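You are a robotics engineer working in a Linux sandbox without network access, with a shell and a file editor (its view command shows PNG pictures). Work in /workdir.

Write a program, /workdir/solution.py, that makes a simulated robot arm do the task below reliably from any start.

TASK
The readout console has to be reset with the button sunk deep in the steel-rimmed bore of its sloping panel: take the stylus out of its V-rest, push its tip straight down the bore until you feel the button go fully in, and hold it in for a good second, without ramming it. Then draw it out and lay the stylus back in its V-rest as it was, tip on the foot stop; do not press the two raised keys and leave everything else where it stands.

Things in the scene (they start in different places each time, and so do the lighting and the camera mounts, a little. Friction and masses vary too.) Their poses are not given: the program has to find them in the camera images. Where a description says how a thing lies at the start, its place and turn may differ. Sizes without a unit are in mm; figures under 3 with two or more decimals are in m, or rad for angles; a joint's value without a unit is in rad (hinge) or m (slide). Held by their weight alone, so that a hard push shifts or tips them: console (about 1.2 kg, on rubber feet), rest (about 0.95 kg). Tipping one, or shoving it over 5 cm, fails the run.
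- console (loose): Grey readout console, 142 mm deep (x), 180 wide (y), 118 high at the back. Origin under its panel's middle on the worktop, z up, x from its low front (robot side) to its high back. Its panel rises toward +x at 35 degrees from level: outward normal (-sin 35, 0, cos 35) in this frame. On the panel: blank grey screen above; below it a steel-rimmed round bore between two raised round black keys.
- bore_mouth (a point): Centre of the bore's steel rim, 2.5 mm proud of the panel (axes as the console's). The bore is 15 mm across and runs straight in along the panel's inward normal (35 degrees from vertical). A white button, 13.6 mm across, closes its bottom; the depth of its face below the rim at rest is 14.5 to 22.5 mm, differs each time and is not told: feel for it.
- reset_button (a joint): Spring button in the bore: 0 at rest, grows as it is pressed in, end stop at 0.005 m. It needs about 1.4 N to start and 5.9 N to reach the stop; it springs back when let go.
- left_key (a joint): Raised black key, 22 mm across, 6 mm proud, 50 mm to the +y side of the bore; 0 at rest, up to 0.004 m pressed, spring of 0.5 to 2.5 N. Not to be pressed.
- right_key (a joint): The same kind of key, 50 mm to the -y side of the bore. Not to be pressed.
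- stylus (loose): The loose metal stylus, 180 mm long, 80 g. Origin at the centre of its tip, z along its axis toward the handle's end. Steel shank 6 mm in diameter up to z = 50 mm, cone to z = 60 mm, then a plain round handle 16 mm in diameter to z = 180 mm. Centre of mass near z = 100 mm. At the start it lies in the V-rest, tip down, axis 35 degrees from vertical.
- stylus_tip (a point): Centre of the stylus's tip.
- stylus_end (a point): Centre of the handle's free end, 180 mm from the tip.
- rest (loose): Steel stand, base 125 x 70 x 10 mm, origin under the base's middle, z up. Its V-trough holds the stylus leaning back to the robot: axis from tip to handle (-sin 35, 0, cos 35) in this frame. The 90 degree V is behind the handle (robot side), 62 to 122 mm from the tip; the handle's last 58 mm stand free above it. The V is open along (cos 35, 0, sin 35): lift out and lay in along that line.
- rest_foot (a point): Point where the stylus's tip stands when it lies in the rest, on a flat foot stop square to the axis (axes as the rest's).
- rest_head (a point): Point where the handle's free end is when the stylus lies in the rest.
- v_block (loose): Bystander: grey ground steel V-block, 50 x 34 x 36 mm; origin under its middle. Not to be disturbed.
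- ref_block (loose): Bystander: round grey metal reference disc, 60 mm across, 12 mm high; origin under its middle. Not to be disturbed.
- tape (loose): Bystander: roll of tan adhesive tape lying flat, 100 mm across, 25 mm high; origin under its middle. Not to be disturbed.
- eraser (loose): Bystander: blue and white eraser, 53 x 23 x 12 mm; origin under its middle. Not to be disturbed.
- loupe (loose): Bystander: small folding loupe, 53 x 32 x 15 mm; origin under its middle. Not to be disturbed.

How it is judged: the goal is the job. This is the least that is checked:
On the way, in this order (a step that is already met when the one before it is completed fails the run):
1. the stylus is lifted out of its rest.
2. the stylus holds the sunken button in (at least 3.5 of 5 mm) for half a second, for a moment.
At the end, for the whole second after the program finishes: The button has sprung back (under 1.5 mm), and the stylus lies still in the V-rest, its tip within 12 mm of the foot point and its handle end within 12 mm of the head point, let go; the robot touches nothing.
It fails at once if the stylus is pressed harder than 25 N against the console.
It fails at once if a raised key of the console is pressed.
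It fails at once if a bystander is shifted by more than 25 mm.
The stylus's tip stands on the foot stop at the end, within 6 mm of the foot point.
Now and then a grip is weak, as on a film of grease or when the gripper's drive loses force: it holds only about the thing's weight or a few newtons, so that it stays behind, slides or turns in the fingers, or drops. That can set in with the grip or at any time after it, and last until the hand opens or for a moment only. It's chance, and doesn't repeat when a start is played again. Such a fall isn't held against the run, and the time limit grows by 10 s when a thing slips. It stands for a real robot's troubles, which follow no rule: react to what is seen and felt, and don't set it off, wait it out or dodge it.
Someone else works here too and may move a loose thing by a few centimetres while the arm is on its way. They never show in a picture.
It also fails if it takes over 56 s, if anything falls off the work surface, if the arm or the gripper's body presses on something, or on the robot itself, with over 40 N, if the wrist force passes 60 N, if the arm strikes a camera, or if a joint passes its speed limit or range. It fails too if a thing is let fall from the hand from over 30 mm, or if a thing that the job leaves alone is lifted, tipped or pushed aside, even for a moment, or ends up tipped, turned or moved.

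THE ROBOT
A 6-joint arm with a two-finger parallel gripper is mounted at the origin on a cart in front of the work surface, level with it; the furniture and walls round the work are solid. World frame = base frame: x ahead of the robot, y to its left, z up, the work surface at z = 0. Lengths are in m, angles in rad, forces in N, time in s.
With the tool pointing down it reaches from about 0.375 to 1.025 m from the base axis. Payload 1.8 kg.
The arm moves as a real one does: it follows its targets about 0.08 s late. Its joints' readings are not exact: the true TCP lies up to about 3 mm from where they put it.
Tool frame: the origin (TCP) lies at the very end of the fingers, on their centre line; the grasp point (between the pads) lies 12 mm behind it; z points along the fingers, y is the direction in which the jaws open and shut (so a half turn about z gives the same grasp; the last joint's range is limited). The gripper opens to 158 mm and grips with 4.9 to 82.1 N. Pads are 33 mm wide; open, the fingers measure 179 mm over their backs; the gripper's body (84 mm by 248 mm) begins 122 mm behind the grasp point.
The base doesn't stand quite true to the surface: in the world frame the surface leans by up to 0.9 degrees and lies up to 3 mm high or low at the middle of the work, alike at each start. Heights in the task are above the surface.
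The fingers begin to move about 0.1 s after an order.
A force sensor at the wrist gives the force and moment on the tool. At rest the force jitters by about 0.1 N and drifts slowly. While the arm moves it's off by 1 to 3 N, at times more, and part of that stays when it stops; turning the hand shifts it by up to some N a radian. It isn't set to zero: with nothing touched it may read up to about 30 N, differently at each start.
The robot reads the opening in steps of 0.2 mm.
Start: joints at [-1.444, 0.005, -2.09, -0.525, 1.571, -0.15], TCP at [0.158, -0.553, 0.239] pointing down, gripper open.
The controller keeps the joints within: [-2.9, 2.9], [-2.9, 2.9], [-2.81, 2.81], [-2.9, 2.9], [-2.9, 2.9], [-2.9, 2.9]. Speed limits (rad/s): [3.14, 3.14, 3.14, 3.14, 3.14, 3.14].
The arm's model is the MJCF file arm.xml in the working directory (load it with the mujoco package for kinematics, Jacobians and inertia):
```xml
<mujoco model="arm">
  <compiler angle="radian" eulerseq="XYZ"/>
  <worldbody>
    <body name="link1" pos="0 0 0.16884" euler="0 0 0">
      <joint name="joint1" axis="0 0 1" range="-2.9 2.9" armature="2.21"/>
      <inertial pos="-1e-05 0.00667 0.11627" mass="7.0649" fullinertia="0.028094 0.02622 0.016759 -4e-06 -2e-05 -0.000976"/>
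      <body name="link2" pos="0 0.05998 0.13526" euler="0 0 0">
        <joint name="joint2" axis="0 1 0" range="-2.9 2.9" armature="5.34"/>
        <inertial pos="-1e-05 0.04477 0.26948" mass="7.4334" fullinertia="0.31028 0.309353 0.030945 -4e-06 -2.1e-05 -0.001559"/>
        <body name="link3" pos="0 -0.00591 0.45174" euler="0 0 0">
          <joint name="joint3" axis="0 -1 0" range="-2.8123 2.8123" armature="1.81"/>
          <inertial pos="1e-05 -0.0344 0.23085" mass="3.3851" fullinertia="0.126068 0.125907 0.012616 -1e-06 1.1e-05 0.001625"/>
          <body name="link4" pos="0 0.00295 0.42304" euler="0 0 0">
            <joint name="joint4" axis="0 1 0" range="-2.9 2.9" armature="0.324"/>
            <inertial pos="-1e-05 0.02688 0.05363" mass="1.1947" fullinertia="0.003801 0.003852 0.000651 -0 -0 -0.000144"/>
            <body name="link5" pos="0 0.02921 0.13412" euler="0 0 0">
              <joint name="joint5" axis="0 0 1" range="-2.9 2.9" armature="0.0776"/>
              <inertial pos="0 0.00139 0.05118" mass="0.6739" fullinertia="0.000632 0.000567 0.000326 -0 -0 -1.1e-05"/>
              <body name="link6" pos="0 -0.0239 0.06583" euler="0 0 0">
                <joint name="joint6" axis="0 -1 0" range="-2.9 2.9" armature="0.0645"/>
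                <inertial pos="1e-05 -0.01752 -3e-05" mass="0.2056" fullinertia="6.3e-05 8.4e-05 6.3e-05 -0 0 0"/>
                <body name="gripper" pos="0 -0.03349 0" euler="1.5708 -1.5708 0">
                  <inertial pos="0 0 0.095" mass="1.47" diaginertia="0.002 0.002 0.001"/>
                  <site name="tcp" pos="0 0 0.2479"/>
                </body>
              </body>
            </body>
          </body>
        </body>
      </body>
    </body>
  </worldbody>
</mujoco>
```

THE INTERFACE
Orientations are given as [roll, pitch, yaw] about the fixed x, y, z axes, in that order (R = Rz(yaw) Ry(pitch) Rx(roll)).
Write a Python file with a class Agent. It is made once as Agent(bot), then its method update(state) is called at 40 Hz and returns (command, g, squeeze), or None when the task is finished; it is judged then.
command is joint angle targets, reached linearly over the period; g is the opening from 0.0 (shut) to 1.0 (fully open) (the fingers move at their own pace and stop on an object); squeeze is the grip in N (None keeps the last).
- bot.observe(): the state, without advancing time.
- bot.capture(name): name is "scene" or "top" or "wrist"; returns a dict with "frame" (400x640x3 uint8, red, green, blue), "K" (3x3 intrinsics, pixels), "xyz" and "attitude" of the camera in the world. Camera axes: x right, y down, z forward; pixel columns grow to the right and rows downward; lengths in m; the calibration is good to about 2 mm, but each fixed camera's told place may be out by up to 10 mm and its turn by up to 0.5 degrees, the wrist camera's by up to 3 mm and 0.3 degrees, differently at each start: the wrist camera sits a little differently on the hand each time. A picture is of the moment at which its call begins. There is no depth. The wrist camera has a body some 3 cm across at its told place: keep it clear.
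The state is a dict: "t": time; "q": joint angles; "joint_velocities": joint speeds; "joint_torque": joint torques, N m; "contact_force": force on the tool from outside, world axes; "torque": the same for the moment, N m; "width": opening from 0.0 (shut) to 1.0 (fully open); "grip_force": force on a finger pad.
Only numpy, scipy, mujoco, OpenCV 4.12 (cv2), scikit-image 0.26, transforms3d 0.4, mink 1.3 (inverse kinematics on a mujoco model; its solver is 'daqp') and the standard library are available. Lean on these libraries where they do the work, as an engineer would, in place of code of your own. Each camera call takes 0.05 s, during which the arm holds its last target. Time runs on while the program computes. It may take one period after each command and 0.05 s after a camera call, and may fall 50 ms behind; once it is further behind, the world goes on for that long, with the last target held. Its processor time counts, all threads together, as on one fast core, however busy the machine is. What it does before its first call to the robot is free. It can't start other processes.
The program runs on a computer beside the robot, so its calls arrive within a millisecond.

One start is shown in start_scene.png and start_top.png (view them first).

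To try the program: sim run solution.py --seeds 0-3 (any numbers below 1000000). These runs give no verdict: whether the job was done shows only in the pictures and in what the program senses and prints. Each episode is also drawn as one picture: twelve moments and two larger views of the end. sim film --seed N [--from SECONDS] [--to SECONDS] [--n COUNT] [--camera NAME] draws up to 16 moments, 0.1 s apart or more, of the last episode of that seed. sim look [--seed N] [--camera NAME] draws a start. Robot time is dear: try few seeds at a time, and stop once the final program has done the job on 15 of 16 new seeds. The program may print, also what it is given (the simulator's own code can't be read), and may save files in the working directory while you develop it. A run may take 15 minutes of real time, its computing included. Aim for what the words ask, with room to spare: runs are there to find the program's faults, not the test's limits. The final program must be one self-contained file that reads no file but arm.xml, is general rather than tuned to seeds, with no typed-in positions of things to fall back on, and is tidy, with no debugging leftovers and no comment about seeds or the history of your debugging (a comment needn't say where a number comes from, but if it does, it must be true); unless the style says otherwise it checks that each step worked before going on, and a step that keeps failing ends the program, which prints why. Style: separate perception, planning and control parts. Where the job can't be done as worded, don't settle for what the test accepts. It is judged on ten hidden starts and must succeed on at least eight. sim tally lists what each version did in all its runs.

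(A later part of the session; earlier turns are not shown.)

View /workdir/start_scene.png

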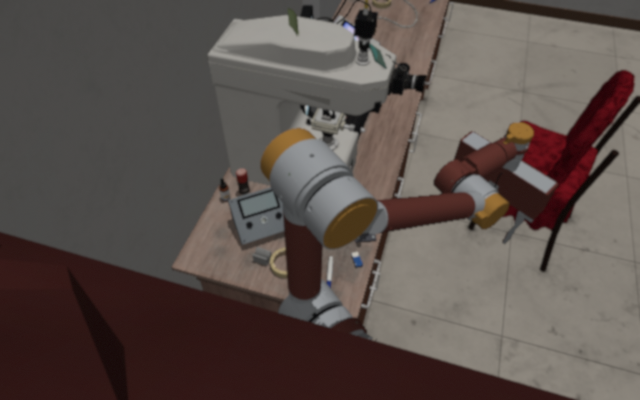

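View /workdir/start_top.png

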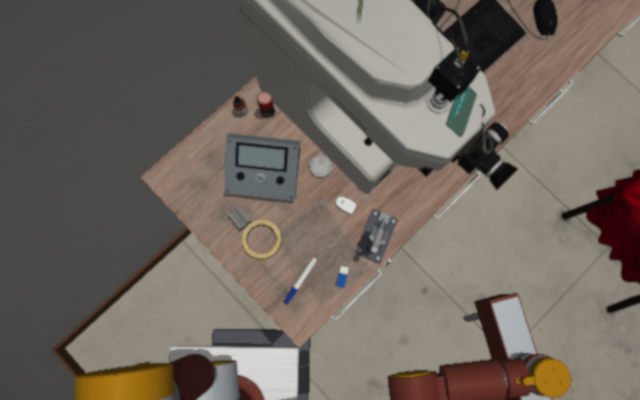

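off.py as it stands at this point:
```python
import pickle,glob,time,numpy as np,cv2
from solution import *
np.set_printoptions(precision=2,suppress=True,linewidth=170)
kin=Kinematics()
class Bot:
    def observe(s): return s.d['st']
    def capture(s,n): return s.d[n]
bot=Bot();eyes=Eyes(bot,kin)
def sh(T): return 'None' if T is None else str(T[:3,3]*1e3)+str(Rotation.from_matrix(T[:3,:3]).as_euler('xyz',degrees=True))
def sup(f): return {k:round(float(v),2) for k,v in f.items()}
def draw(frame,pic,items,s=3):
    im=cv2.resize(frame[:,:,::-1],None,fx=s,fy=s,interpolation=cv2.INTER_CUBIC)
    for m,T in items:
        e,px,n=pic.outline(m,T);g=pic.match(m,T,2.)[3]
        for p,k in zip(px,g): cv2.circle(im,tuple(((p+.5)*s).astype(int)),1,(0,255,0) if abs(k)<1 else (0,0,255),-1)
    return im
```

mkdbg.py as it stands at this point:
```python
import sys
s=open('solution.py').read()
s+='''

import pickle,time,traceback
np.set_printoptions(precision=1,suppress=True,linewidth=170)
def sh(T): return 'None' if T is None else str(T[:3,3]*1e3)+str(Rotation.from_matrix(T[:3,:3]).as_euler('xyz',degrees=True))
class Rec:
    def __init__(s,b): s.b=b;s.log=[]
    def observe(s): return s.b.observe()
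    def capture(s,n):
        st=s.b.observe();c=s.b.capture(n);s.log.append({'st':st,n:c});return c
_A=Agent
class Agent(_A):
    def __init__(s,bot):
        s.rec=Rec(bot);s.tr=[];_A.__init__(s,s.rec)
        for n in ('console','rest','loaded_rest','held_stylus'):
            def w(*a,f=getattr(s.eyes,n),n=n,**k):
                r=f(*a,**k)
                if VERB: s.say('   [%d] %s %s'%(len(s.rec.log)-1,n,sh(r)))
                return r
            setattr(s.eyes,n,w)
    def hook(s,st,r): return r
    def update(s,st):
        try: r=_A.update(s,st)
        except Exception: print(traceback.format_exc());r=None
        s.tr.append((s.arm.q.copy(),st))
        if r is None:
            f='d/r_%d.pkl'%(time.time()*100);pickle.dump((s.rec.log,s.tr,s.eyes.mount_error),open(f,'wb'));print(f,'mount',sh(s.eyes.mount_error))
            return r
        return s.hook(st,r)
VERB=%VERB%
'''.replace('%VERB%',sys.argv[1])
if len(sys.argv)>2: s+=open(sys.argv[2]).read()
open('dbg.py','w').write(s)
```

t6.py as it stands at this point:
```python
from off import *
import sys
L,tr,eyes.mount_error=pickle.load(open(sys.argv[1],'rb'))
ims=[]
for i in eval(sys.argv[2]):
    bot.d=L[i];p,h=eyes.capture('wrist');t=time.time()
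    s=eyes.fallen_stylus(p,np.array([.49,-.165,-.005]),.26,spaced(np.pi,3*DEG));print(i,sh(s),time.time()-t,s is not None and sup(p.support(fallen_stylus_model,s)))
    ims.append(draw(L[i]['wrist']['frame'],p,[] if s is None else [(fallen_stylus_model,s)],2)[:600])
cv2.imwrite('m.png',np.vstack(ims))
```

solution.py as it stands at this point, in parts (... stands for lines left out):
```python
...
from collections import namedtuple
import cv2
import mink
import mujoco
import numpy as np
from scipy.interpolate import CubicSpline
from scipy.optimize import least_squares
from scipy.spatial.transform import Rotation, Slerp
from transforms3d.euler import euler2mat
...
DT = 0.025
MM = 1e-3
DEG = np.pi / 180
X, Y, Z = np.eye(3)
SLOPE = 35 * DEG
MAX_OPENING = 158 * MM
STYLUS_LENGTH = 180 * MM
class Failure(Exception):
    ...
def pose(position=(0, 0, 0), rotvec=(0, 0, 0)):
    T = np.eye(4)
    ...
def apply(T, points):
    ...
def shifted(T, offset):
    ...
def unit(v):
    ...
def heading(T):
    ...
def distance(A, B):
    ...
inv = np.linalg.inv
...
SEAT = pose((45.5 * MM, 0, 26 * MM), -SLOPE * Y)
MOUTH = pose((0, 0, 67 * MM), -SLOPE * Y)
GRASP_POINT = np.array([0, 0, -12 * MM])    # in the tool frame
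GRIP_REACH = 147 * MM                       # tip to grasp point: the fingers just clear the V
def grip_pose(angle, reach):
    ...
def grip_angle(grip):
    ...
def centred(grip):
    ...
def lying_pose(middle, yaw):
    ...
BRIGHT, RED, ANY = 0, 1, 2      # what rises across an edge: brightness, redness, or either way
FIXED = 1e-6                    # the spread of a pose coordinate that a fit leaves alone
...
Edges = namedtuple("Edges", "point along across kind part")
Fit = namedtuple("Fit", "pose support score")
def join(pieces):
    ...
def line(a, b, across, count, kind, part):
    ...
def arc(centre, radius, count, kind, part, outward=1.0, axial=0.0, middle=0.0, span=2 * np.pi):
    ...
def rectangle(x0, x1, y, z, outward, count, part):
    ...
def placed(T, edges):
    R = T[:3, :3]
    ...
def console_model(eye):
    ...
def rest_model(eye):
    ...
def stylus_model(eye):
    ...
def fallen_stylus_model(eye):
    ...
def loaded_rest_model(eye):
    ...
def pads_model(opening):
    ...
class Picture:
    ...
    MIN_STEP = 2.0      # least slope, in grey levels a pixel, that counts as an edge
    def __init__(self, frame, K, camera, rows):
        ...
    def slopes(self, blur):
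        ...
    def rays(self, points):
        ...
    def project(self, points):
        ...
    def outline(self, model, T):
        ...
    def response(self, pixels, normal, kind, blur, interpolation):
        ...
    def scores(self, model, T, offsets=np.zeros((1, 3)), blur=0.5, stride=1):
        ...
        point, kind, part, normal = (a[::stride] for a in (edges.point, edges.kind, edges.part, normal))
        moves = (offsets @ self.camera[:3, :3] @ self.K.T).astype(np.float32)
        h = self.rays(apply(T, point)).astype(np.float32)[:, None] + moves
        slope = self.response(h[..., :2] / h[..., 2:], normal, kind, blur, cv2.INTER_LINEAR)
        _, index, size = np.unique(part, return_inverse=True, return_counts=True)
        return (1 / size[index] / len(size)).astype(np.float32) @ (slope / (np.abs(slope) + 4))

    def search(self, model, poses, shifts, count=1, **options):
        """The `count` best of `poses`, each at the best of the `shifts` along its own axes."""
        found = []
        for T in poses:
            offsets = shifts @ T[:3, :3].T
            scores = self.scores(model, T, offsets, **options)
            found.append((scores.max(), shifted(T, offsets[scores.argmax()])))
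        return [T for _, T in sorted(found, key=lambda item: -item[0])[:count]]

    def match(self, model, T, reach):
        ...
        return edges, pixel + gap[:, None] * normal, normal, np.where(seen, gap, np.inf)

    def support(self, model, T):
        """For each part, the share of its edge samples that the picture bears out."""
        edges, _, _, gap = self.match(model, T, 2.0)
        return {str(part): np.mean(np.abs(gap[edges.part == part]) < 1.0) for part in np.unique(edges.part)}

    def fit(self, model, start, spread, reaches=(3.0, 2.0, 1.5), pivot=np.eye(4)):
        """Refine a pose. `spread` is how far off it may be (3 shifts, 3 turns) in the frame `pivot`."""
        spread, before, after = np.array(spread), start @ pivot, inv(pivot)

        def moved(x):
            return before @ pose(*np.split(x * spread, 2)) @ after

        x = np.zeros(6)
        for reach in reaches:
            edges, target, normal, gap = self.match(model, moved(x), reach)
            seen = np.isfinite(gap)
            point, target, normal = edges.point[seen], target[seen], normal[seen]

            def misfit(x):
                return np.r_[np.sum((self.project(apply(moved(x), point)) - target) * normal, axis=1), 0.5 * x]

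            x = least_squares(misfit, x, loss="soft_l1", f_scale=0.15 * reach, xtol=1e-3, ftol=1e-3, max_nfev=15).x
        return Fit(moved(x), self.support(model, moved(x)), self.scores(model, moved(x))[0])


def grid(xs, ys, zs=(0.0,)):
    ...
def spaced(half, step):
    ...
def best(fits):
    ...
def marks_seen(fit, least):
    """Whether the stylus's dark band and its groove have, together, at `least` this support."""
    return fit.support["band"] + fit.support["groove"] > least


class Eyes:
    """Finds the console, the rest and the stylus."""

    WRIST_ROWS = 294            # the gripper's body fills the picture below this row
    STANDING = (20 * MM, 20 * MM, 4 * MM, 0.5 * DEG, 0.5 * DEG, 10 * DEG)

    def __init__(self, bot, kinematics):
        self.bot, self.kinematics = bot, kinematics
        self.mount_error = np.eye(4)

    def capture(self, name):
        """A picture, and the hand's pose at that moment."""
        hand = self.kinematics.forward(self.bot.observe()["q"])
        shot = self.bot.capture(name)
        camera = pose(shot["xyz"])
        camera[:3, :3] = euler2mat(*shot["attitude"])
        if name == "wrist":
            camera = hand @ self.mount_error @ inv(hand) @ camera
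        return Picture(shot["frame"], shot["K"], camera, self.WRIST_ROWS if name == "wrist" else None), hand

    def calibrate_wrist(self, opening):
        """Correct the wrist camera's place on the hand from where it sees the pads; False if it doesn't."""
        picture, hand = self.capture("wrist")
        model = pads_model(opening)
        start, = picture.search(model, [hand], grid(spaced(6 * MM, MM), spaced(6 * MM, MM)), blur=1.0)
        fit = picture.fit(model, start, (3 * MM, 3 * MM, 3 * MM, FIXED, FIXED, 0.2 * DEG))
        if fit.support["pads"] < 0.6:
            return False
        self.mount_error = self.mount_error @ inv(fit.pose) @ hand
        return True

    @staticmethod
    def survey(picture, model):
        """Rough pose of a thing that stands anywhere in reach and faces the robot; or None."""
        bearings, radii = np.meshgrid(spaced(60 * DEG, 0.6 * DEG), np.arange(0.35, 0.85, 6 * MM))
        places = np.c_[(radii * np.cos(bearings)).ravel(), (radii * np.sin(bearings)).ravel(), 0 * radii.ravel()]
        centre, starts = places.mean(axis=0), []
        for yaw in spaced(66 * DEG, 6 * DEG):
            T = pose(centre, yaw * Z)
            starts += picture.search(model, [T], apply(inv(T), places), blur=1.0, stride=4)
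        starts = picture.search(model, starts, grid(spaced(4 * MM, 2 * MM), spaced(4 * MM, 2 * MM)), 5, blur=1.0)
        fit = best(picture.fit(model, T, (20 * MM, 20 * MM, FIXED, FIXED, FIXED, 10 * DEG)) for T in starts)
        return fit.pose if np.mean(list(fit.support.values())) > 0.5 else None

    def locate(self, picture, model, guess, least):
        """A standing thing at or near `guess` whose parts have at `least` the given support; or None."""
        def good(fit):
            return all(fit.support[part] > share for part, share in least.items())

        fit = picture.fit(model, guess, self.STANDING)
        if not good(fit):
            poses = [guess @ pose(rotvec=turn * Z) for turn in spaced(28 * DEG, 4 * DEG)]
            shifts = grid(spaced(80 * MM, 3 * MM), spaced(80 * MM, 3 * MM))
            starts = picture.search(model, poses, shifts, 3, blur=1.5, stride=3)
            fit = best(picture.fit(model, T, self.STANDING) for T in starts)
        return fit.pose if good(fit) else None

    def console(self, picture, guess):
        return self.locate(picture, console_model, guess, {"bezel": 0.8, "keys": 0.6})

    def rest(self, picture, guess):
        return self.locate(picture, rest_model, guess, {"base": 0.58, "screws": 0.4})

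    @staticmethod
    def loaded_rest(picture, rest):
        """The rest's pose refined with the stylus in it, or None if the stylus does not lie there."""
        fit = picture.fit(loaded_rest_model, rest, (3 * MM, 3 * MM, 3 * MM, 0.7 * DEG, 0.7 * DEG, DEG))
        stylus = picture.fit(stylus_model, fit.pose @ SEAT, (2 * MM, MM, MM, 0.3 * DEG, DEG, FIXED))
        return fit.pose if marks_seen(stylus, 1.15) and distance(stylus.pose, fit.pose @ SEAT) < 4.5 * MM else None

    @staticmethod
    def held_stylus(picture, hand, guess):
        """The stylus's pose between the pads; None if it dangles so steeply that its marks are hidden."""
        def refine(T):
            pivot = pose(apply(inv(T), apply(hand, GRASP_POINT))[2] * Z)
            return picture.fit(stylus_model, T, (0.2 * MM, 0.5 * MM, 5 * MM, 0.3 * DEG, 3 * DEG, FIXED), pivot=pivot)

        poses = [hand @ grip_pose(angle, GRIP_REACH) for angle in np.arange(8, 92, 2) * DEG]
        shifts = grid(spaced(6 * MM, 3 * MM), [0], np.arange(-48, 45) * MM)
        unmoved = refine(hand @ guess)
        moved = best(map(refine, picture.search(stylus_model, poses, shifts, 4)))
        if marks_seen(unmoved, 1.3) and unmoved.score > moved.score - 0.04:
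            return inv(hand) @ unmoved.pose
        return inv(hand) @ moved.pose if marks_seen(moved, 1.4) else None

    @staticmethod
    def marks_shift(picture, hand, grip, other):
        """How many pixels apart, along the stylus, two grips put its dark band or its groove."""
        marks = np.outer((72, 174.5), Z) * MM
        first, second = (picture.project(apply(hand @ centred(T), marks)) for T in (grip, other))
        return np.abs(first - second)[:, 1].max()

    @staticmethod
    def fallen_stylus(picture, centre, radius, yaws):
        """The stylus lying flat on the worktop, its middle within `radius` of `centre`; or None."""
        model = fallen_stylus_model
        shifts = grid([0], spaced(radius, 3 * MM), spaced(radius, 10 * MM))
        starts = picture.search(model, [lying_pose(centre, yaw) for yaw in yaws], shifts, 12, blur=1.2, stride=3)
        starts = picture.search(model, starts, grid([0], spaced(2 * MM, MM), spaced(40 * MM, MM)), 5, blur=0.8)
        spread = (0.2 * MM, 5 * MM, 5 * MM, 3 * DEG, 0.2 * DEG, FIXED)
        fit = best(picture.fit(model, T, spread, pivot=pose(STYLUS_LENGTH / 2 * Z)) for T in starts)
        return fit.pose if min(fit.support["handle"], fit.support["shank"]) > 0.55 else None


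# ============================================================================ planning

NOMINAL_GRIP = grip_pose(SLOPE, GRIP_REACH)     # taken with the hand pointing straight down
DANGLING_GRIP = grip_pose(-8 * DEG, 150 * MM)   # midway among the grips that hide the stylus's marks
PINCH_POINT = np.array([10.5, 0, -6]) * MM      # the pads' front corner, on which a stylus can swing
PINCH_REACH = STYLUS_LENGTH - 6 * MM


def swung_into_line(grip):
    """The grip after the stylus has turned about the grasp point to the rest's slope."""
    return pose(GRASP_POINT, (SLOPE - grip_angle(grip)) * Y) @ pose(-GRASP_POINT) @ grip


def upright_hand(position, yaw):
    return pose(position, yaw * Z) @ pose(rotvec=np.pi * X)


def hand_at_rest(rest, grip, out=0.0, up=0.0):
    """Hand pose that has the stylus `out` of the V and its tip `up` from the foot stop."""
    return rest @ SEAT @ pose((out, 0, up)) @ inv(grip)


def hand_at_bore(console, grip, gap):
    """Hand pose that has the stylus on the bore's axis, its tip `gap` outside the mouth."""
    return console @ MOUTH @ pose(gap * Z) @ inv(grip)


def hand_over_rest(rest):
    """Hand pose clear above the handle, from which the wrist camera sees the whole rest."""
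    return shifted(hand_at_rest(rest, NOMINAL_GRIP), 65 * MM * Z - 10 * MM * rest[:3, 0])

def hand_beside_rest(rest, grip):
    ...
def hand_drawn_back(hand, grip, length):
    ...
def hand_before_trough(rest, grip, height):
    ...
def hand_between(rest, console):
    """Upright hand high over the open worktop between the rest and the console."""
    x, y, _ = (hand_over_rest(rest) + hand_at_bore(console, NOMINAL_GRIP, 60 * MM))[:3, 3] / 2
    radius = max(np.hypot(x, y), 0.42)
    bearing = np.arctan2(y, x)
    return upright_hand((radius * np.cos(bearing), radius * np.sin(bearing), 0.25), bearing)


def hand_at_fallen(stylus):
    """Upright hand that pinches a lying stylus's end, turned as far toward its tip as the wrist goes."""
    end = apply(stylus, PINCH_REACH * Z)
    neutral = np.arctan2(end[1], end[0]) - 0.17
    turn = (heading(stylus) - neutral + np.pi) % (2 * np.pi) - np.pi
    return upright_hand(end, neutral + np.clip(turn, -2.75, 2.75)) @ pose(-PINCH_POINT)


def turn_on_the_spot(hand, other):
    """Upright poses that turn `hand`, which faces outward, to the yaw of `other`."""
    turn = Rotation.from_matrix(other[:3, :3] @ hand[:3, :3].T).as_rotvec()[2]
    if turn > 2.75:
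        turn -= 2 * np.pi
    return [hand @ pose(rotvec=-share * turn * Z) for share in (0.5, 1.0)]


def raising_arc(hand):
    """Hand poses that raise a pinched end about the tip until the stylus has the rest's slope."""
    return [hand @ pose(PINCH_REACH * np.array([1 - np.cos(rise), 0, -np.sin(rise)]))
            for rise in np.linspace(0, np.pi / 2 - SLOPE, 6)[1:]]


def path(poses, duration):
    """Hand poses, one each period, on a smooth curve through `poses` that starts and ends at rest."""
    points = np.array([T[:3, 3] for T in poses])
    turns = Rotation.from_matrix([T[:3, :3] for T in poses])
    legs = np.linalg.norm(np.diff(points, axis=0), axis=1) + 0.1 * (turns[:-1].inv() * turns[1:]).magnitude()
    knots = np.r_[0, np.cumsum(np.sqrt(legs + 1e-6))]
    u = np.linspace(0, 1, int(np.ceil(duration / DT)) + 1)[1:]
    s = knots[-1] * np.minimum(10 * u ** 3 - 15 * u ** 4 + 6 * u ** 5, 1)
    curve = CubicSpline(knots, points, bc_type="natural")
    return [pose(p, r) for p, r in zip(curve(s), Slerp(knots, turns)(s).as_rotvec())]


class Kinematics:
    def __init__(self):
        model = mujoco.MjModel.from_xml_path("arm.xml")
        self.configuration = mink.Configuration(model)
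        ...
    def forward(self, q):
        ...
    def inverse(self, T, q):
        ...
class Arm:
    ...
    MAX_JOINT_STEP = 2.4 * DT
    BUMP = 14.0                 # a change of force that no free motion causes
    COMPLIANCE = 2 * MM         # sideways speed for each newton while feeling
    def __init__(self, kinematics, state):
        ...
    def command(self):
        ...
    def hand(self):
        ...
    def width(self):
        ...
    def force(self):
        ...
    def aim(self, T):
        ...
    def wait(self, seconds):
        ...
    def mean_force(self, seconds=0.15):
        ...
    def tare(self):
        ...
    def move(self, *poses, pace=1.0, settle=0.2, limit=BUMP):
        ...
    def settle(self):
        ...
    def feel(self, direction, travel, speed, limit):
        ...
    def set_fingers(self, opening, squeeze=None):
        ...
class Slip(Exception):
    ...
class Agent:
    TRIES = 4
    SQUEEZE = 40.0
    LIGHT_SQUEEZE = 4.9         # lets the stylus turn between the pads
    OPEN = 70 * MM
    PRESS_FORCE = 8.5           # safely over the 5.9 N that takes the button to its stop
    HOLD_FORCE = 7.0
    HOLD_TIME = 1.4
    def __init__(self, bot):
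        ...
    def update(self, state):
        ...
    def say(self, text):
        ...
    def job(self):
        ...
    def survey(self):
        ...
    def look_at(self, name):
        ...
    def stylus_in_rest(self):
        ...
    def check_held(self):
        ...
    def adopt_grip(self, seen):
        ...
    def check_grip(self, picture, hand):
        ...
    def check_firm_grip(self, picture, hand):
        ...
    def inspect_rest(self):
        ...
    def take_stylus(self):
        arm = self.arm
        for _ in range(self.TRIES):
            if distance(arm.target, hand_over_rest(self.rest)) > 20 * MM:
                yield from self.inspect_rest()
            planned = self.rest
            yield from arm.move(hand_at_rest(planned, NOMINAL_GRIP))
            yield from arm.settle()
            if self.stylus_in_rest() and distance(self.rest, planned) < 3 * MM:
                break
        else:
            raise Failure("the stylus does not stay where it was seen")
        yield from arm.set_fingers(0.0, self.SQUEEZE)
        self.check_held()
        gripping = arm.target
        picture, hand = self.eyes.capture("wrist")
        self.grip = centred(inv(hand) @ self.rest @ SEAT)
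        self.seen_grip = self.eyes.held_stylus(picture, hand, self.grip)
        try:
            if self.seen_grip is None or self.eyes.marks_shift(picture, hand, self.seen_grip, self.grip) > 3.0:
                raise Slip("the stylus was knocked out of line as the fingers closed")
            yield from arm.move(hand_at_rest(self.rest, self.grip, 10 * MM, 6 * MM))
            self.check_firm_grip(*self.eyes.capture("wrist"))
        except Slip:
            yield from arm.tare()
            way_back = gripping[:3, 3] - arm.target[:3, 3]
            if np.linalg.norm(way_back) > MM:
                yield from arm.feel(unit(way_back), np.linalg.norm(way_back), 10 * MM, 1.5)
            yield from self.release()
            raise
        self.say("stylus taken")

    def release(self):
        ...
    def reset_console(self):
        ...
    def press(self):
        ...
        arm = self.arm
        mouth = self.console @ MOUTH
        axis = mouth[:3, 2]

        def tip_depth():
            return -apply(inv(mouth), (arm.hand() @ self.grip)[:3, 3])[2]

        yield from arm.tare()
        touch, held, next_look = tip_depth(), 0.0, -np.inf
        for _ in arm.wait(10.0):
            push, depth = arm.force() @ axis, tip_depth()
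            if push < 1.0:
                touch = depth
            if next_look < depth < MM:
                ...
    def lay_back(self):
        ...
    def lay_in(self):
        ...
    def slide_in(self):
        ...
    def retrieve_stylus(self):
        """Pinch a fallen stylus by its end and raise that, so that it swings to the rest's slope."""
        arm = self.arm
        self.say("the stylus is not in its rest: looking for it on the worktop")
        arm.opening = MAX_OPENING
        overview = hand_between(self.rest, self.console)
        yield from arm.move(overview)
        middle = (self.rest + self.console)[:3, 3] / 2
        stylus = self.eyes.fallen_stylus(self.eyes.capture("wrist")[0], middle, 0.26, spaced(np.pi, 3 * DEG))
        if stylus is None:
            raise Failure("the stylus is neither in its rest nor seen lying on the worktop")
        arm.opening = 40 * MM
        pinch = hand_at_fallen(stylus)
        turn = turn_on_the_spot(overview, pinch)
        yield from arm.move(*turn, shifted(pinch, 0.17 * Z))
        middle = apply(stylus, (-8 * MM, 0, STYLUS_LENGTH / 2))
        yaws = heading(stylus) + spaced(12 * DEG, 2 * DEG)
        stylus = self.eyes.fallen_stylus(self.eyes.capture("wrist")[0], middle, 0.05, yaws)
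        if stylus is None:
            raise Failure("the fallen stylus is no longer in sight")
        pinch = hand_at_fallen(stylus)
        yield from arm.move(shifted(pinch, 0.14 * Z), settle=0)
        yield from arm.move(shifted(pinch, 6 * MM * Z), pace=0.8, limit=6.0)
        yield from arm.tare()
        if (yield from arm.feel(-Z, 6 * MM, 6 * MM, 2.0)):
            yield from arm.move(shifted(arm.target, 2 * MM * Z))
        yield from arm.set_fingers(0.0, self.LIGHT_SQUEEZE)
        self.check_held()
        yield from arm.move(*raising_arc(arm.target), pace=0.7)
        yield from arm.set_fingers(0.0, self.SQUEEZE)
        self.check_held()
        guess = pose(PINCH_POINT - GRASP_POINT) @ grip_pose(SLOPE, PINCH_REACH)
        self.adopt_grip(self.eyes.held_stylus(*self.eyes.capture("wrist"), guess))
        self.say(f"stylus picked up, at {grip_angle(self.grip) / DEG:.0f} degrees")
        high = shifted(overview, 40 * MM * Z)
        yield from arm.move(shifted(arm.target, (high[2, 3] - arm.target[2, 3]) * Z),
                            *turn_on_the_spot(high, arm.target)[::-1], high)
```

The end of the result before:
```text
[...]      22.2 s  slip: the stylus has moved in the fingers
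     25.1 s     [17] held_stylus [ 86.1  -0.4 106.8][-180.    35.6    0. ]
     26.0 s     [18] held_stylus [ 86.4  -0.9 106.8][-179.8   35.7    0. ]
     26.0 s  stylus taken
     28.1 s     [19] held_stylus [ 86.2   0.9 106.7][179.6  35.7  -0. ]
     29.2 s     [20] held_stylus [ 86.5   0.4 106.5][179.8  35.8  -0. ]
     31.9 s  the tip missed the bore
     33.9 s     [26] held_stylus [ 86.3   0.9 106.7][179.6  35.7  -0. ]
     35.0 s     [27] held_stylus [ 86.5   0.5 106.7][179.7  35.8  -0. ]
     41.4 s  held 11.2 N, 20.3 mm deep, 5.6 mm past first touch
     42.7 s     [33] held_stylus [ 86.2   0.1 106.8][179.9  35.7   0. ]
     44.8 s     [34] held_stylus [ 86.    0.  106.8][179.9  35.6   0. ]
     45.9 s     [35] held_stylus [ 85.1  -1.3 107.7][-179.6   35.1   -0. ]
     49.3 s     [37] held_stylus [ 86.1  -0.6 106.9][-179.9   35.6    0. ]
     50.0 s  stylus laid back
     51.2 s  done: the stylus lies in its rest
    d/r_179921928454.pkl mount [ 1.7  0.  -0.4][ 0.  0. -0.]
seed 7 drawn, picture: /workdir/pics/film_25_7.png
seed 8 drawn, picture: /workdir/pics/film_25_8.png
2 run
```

```bash
cd /workdir; python - <<'E'
from off import *
L,tr,_=pickle.load(open('d/r_179921928454.pkl','rb'))
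z=None
for q,s in tr[::3]:
    if 19<s['t']<20.6 or 47<s['t']<49.6:
        if z is None:z=s['contact_force']
        print('%.2f'%s['t'],s['contact_force']-z,'%.1f %.1f'%(s['width']*158,s['grip_force']),kin.forward(s['q'])[:3,3]*1e3)
ims=[cv2.resize(L[i]['wrist']['frame'][110:300,265:335,::-1],None,fx=4,fy=4,interpolation=cv2.INTER_CUBIC) for i in (3,10,12,13,14,16)]
cv2.imwrite('m.png',np.hstack(ims))
E
cat > hB.py <<'E'

def hook(s,st,r):
    if s.grip is not None and not hasattr(s,'t0') and st['t']>6.7: s.t0=st['t']
    if hasattr(s,'t0') and st['t']-s.t0<0.3: return r[0],18/158,4.9
    return r
Agent.hook=hook
E
python mkdbg.py 1 hB.py; sim run dbg.py --seeds 6-7 | grep -v "\] rest\|\] console\|loaded_rest"
```

View /workdir/m.png

```text
19.05 [0. 0. 0.] 70.0 0.0 [ 401.6  -296.97  129.1 ]
19.12 [-0.03 -0.08 -0.04] 70.0 0.0 [ 401.71 -296.82  129.11]
19.25 [ 0.05 -0.09 -0.08] 70.0 0.0 [ 401.86 -296.68  129.13]
19.32 [ 0.28 -0.06 -0.29] 63.5 0.0 [ 401.94 -296.47  129.06]
19.40 [0.24 0.1  0.2 ] 44.6 0.0 [ 401.72 -296.23  128.83]
19.48 [ 0.05  0.1  -0.08] 22.8 0.0 [ 401.65 -296.05  128.68]
19.55 [ 0.28 -0.08 -0.26] 15.3 40.0 [ 401.72 -296.21  128.77]
19.75 [-0.1   0.21  0.06] 15.9 3.9 [ 401.83 -296.18  128.59]
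19.82 [-0.02  0.03 -0.42] 15.9 1.6 [ 401.84 -296.17  128.57]
19.90 [-0.09 -0.36 -0.08] 15.9 1.6 [ 401.85 -296.15  128.57]
19.98 [ 0.39 -0.85 -0.11] 15.9 1.6 [ 402.02 -295.58  128.58]
20.05 [-0.74  0.36 -1.43] 16.0 1.6 [ 401.92 -294.36  129.4 ]
20.12 [ 0.26  0.1  -0.6 ] 15.3 40.0 [ 403.85 -294.84  133.04]
20.20 [ 0.42 -0.22 -0.24] 15.3 40.0 [ 405.69 -295.63  136.5 ]
20.27 [ 0.34 -0.23 -0.15] 15.3 40.0 [ 406.43 -296.04  138.31]
20.35 [ 0.38 -0.25 -0.81] 15.3 40.0 [ 406.44 -296.03  138.72]
20.43 [ 0.1  -0.27 -0.9 ] 15.3 40.0 [ 406.28 -295.9   138.65]
47.12 [ 0.54  0.15 -0.43] 15.3 40.0 [ 402.14 -296.    133.34]
47.20 [ 0.57 -0.06 -0.81] 15.3 40.0 [ 402.07 -296.06  133.32]
47.27 [ 0.51  0.38 -0.95] 15.3 40.0 [ 402.02 -296.06  133.29]
47.35 [ 0.61  0.19 -0.46] 15.3 40.0 [ 402.03 -296.18  133.36]
47.42 [ 0.41 -0.04 -0.39] 15.3 40.0 [ 401.71 -296.12  133.14]
47.50 [ 0.27  0.13 -0.91] 15.3 40.0 [ 401.31 -295.84  132.69]
47.58 [ 0.27 -0.05 -1.07] 15.3 40.0 [ 401.12 -295.89  132.6 ]
47.65 [ 0.53  0.08 -0.46] 15.3 40.0 [ 400.9  -295.87  132.42]
47.73 [ 0.36 -0.12 -0.73] 15.3 40.0 [ 400.65 -295.79  132.2 ]
47.80 [ 0.29 -0.02 -0.73] 15.3 40.0 [ 400.4  -295.75  132.02]
47.88 [ 0.39  0.25 -0.59] 15.3 40.0 [ 400.17 -295.72  131.83]
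47.95 [ 0.43  0.27 -0.76] 15.3 40.0 [ 399.93 -295.68  131.64]
48.02 [ 0.55 -0.24 -0.57] 15.3 40.0 [ 399.73 -295.69  131.5 ]
48.10 [ 0.41 -0.29 -0.42] 15.3 40.0 [ 399.59 -295.77  131.44]
48.17 [ 1.07  0.02 -0.09] 15.3 40.0 [ 399.54 -295.78  131.39]
48.25 [ 1.06 -0.28  0.61] 15.3 40.0 [ 399.51 -295.79  131.35]
48.33 [ 1.3  -0.15  0.54] 15.3 40.0 [ 399.47 -295.79  131.31]
48.40 [ 1.27 -0.02  0.4 ] 15.3 40.0 [ 399.48 -295.79  131.3 ]
48.48 [0.84 0.01 0.44] 15.3 40.0 [ 399.5 -295.8  131.3]
48.55 [1.36 0.1  0.79] 15.3 40.0 [ 399.64 -295.82  131.06]
48.62 [1.54 0.11 0.92] 15.3 40.0 [ 399.83 -295.85  130.73]
48.70 [ 2.14 -0.33  1.4 ] 15.3 40.0 [ 400.02 -295.88  130.39]
48.77 [ 2.38 -0.51  2.14] 15.3 40.0 [ 400.2  -295.9   130.07]
48.85 [ 2.75 -0.74  2.36] 15.3 40.0 [ 400.37 -295.91  129.76]
48.92 [ 3.02 -0.91  3.19] 15.3 40.0 [ 400.52 -295.9   129.45]
49.00 [ 3.29 -0.24  2.87] 15.3 40.0 [ 400.74 -295.96  129.21]
49.08 [2.52 0.72 2.33] 15.3 40.0 [ 401.01 -296.04  128.96]
49.15 [1.68 1.02 1.21] 15.3 40.0 [ 401.27 -296.09  128.81]
49.23 [1.3  1.06 0.48] 15.3 40.0 [ 401.52 -296.11  128.68]
49.30 [-0.72  1.54  2.15] 15.3 40.0 [ 401.68 -296.27  128.69]
49.51 [-2.71  1.61  3.43] 15.3 40.0 [ 402.2  -296.56  129.  ]
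49.58 [-0.34 -0.19  0.  ] 17.4 0.0 [ 402.58 -296.52  129.13]
seed 6: ran (16.2 s, 1.1 s of it while the program computed)
  peaks (forces smoothed over 0.04 s; joint_speed as a share of its limit): {'wrist_N': 4.1, 'joint_speed': 0.31}
  printed:
      4.7 s     [4] held_stylus [ 85.    0.4 106.7][180.   35.1  -0. ]
      5.7 s     [5] held_stylus [ 85.    0.5 106.7][179.9  35.1  -0. ]
      5.7 s  stylus taken
      7.8 s  slip: the stylus has left the hand
      9.7 s  the stylus is not in its rest: looking for it on the worktop
     14.9 s  giving up: a hand pose is out of the arm's reach
    d/r_179921939282.pkl mount [ 1.2 -1.7  1.4][-0.   0.   0.2]
seed 7: ran (16.15 s, 1.15 s of it while the program computed)
  peaks (forces smoothed over 0.04 s; joint_speed as a share of its limit): {'wrist_N': 3.74, 'joint_speed': 0.31}
  printed:
      4.7 s     [4] held_stylus [ 85.6  -0.3 105.2][-179.9   35.3    0. ]
      5.7 s     [5] held_stylus [ 85.8  -0.4 105.1][-179.9   35.4    0. ]
      5.7 s  stylus taken
      7.7 s  slip: the stylus has left the hand
      9.6 s  the stylus is not in its rest: looking for it on the worktop
     14.8 s  giving up: a hand pose is out of the arm's reach
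    d/r_179921939737.pkl mount [ 1.3 -0.1 -0.6][-0.   0.   0.3]
seed 6 drawn, picture: /workdir/pics/film_27_6.png
seed 7 drawn, picture: /workdir/pics/film_27_7.png
2 run
```

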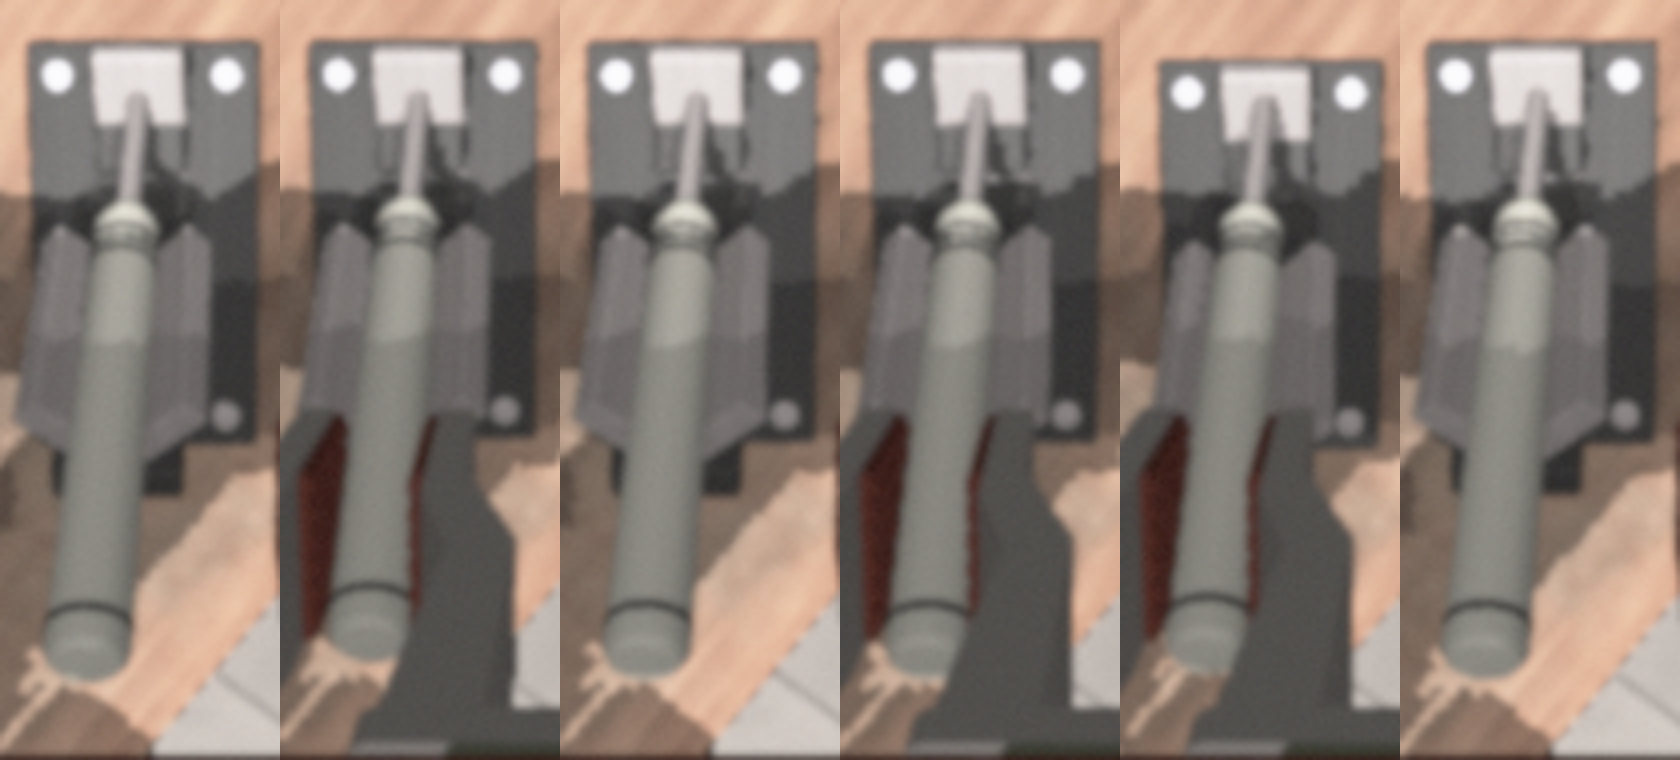

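```bash
cd /workdir; python t6.py d/r_179921939282.pkl "(-1,)"; cp m.png m2.png;python t6.py d/r_179921939737.pkl "(-1,)"; python -c "
from off import *
cv2.imwrite('m.png',np.vstack([cv2.imread('m2.png'),cv2.imread('m.png')]))
for f in ('d/r_179921939282.pkl','d/r_179921939737.pkl'):
  L,tr,_=pickle.load(open(f,'rb'));print(tr[-1][0],sh(kin.forward(tr[-1][0])),[d['st']['t'] for d in L[-3:]])"
```

View /workdir/m.png

```text
-1 [ 512.62 -118.45    2.99][  1.15 -89.99 -22.85] 2.2021961212158203 {'ends': 0.83, 'handle': 1.0, 'shank': 0.9}
-1 [ 501.78 -129.26    3.01][ -1.08 -90.   -22.08] 1.8640429973602295 {'ends': 0.67, 'handle': 0.89, 'shank': 0.75}
[-0.4  -0.14 -2.78 -1.06  1.57 -0.02] [343.31 -50.63  73.56][179.91   0.53 -21.68] [9.8167, 11.3167, 13.35]
[-0.42 -0.24 -2.78 -0.97  1.57 -0.02] [334.4  -57.05  85.49][179.9    0.63 -23.16] [9.7667, 11.3667, 13.375]
```

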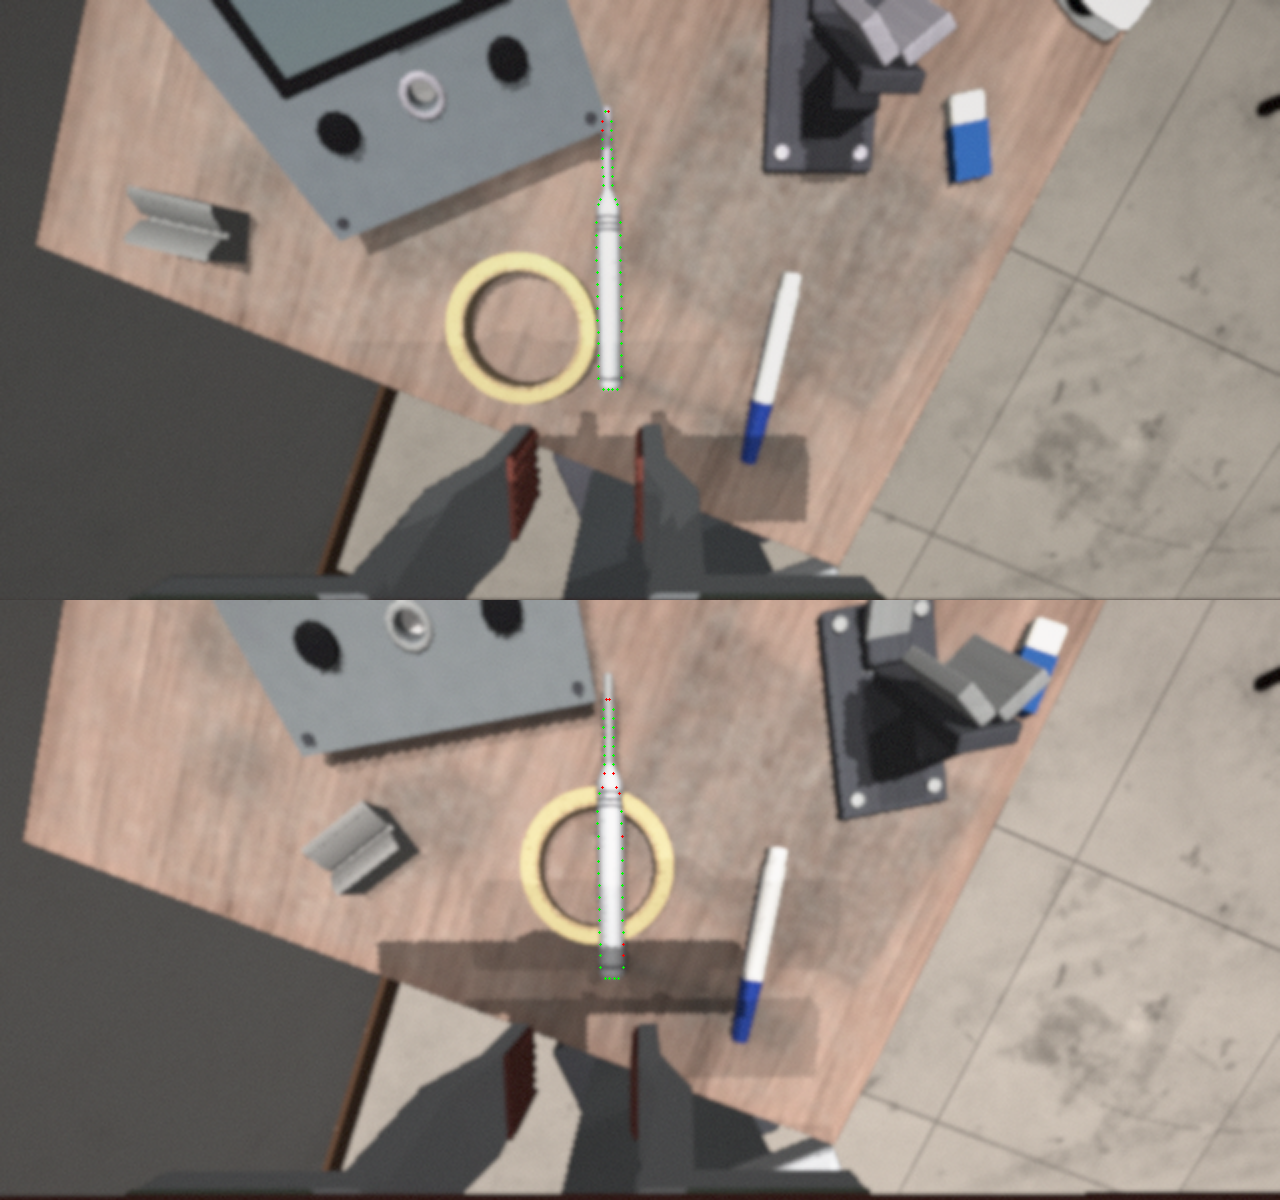

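```bash
cd /workdir; python - <<'E'
s=open('solution.py').read()
s=s.replace('''    def search(self, model, poses, shifts, count=1, **options):
        """The `count` best of `poses`, each at the best of the `shifts` along its own axes."""''','''    def search(self, model, poses, shifts, count=1, also=(), **options):
        """The `count` best of `poses`, each at the best of the `shifts` along its own axes.

        `also` are more pictures of the same thing."""''')
s=s.replace("scores = self.scores(model, T, offsets, **options)","scores = sum(picture.scores(model, T, offsets, **options) for picture in (self, *also))")
a=s.index('    def fit(self');b=s.index('def grid(')
s=s[:a]+'''    def fit(self, model, start, spread, pivot=np.eye(4), also=()):
        """Refine a pose. `spread` is how far off it may be (3 shifts, 3 turns) in the frame `pivot`."""
        spread, before, after = np.array(spread), start @ pivot, inv(pivot)

        def moved(x):
            return before @ pose(*np.split(x * spread, 2)) @ after

        def misfit(x, matches):
            T = moved(x)
            gaps = [np.sum((picture.project(apply(T, edges.point)) - target) * normal, axis=1)[np.isfinite(gap)]
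                    for picture, (edges, target, normal, gap) in matches]
            return np.concatenate([*gaps, 0.5 * x])

        x = np.zeros(6)
        for reach in (3.0, 2.0, 1.5):
            matches = [(picture, picture.match(model, moved(x), reach)) for picture in (self, *also)]
            x = least_squares(misfit, x, args=(matches,), loss="soft_l1", f_scale=0.15 * reach,
                              xtol=1e-3, ftol=1e-3, max_nfev=15).x
        return Fit(moved(x), self.support(model, moved(x)), self.scores(model, moved(x))[0])


'''+s[b:]
a=s.index('    def fallen_stylus(picture');b=s.index('# ============================================================================ planning')
s=s[:a]+'''    def spot_fallen_stylus(picture, centre):
        """Rough pose of whatever looks most like the stylus lying on the worktop round `centre`."""
        poses = [lying_pose(centre, yaw) for yaw in spaced(np.pi, 3 * DEG)]
        shifts = grid([0], spaced(0.26, 3 * MM), spaced(0.26, 10 * MM))
        starts = picture.search(fallen_stylus_model, poses, shifts, 12, blur=1.2, stride=3)
        shifts = grid([0], spaced(2 * MM, MM), spaced(40 * MM, MM))
        return picture.search(fallen_stylus_model, starts, shifts, blur=0.8)[0]

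    @staticmethod
    def fallen_stylus(picture, other, rough):
        """The fallen stylus, which may lie on top of something, from two pictures; or None."""
        middle = pose(STYLUS_LENGTH / 2 * Z)
        poses = [rough @ middle @ pose(rotvec=(turn, rise, 0)) @ inv(middle)
                 for turn in spaced(6 * DEG, 2 * DEG) for rise in spaced(12 * DEG, 4 * DEG)]
        shifts = grid(np.arange(0, 33, 4) * MM, spaced(16 * MM, 2 * MM), spaced(21 * MM, 3 * MM))
        starts = picture.search(fallen_stylus_model, poses, shifts, 4, [other], blur=0.8)
        spread = (5 * MM, 5 * MM, 5 * MM, 3 * DEG, 3 * DEG, FIXED)
        fit = best(picture.fit(fallen_stylus_model, T, spread, middle, [other]) for T in starts)
        return fit.pose if min(fit.support["handle"], fit.support["shank"]) > 0.55 else None


'''+s[b:]
a=s.index('def hand_at_fallen');b=s.index('def path(poses')
s=s[:a]+'''def hand_at_fallen(stylus):
    """Hand pose that pinches a lying stylus's end; it faces the tip and leans out if the base is near."""
    end = apply(stylus, PINCH_REACH * Z)
    bearing, radius = np.arctan2(end[1], end[0]), np.hypot(end[0], end[1])
    turn = (heading(stylus) - bearing + WRIST_OFFSET + np.pi) % (2 * np.pi) - np.pi
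    lean = np.interp(radius, (0.28, 0.42), (25 * DEG, 0))
    yaw = np.clip(turn, -WRIST_RANGE, WRIST_RANGE) - WRIST_OFFSET
    return pose(end, bearing * Z) @ pose(rotvec=lean * Y) @ upright_hand((0, 0, 0), yaw) @ pose(-PINCH_POINT)


def turn_on_the_spot(hand, other):
    """Poses that turn the upright, outward facing `hand` to the yaw of `other`, within the wrist's range."""
    turn = (heading(other @ pose(rotvec=np.pi * X)) - heading(hand @ pose(rotvec=np.pi * X))
            + WRIST_OFFSET + np.pi) % (2 * np.pi) - np.pi - WRIST_OFFSET
    return [hand @ pose(rotvec=-share * turn * Z) for share in (0.5, 1.0)]


def raising_arc(hand, stylus):
    """Hand poses that raise the pinched end about the tip to the rest's slope, and end upright."""
    tip, end = stylus[:3, 3], apply(hand, PINCH_POINT)
    back = unit((end - tip) * (1, 1, 0))
    upright = upright_hand((0, 0, 0), heading(hand @ pose(rotvec=np.pi * X)))
    turns = Slerp((0, 1), Rotation.from_matrix([hand[:3, :3], upright[:3, :3]]))
    first = np.arcsin((end - tip)[2] / PINCH_REACH)
    poses = []
    for share in np.linspace(0.2, 1, 5):
        rise = first + share * (np.pi / 2 - SLOPE - first)
        place = tip + PINCH_REACH * (np.cos(rise) * back + np.sin(rise) * Z)
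        poses.append(pose(place, turns(share ** 2).as_rotvec()) @ pose(-PINCH_POINT))
    return poses


'''+s[b:]
s=s.replace('''PINCH_REACH = STYLUS_LENGTH - 6 * MM
''','''PINCH_REACH = STYLUS_LENGTH - 6 * MM
WRIST_OFFSET = 0.17                             # the hand's yaw lags its bearing by about this at mid range
WRIST_RANGE = 2.7
''')
s=s.replace('''def upright_hand(position, yaw):
    return pose(position, yaw * Z) @ pose(rotvec=np.pi * X)
''','''def upright_hand(position, yaw):
    return pose(position, yaw * Z) @ pose(rotvec=np.pi * X)


def hand_yaw(hand):
    return heading(hand @ pose(rotvec=np.pi * X))


def wrist_turn(yaw, bearing):
    """The turn from `bearing` to `yaw`, taken the way round that the last joint's range allows."""
    turn = (yaw - bearing + WRIST_OFFSET + np.pi) % (2 * np.pi) - np.pi
    return np.clip(turn, -WRIST_RANGE, WRIST_RANGE) - WRIST_OFFSET
''')
s=s.replace("    turn = (heading(stylus) - bearing + WRIST_OFFSET + np.pi) % (2 * np.pi) - np.pi\n","").replace("    yaw = np.clip(turn, -WRIST_RANGE, WRIST_RANGE) - WRIST_OFFSET\n","    yaw = wrist_turn(heading(stylus), bearing)\n")
s=s.replace('''    turn = (heading(other @ pose(rotvec=np.pi * X)) - heading(hand @ pose(rotvec=np.pi * X))
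            + WRIST_OFFSET + np.pi) % (2 * np.pi) - np.pi - WRIST_OFFSET
''','''    turn = wrist_turn(hand_yaw(other), hand_yaw(hand))
''').replace("heading(hand @ pose(rotvec=np.pi * X)))\n    turns","hand_yaw(hand))\n    turns")
a=s.index('        middle = (self.rest + self.console)');b=s.index('        yield from arm.tare()\n        if (yield from arm.feel(-Z')
s=s[:a]+'''        middle = (self.rest + self.console)[:3, 3] / 2
        rough = self.eyes.spot_fallen_stylus(self.eyes.capture("wrist")[0], middle)
        arm.opening = 30 * MM
        above = shifted(hand_at_fallen(rough), 0.17 * Z)
        yield from arm.move(*turn_on_the_spot(overview, above), above @ pose(55 * MM * Y))
        aside, _ = self.eyes.capture("wrist")
        yield from arm.move(above)
        stylus = self.eyes.fallen_stylus(self.eyes.capture("wrist")[0], aside, rough)
        if stylus is None:
            raise Failure("the stylus is neither in its rest nor seen lying on the worktop")
        pinch = hand_at_fallen(stylus)
        yield from arm.move(shifted(pinch, 45 * MM * Z), settle=0)
        yield from arm.move(shifted(pinch, 6 * MM * Z), pace=0.6, limit=5.0)
'''+s[b:]
s=s.replace("raising_arc(arm.target)","raising_arc(arm.target, stylus)")
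open('solution.py','w').write(s)
E
python mkdbg.py 1 hB.py; sim run dbg.py --seeds 6-7 | grep -v "\] rest\|\] console\|loaded_rest"
```

```text
seed 6: ran (18.19 s, 1.34 s of it while the program computed)
  peaks (forces smoothed over 0.04 s; joint_speed as a share of its limit): {'wrist_N': 34.29, 'joint_speed': 0.27}
  printed:
      4.8 s     [4] held_stylus [ 84.9   0.3 106.5][180.  35.  -0.]
      5.7 s     [5] held_stylus [ 84.7   1.1 106.6][179.7  34.9   0. ]
      5.7 s  stylus taken
      7.8 s  slip: the stylus has left the hand
      9.7 s  the stylus is not in its rest: looking for it on the worktop
     16.9 s  giving up: the hand bumped into something
    d/r_179921954227.pkl mount [ 1.2 -1.7  1.4][-0.   0.   0.2]
seed 7: ran (37.36 s, 2.01 s of it while the program computed)
  peaks (forces smoothed over 0.04 s; joint_speed as a share of its limit): {'wrist_N': 8.13, 'joint_speed': 0.72}
  printed:
      4.8 s     [4] held_stylus [ 85.6  -0.3 104.8][-180.    35.2    0. ]
      5.7 s     [5] held_stylus [ 85.8  -0.6 104.8][-179.8   35.3    0. ]
      5.7 s  stylus taken
      7.7 s  slip: the stylus has left the hand
      9.6 s  the stylus is not in its rest: looking for it on the worktop
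     21.8 s     [14] held_stylus [ 76.7  -0.9 161.9][-179.9   22.    -0. ]
     21.8 s  stylus picked up, at 22 degrees
     23.9 s     [15] held_stylus [ 76.3  -0.5 162.4][180.   21.8  -0. ]
     25.7 s     [16] held_stylus [ 77.1  -0.6 161.9][-179.9   22.1    0. ]
     28.4 s     [17] held_stylus [107.8  -0.  142.5][180.   33.1  -0. ]
     31.2 s     [18] held_stylus [118.3  -1.  136.9][-179.8   37.6   -0. ]
     31.9 s  stylus laid back
     33.0 s  the stylus is not in its rest: looking for it on the worktop
     36.1 s  giving up: a hand pose is out of the arm's reach
    d/r_179921962456.pkl mount [ 1.3 -0.1 -0.6][-0.   0.   0.3]
seed 6 drawn, picture: /workdir/pics/film_29_6.png
seed 7 drawn, picture: /workdir/pics/film_29_7.png
2 run
```

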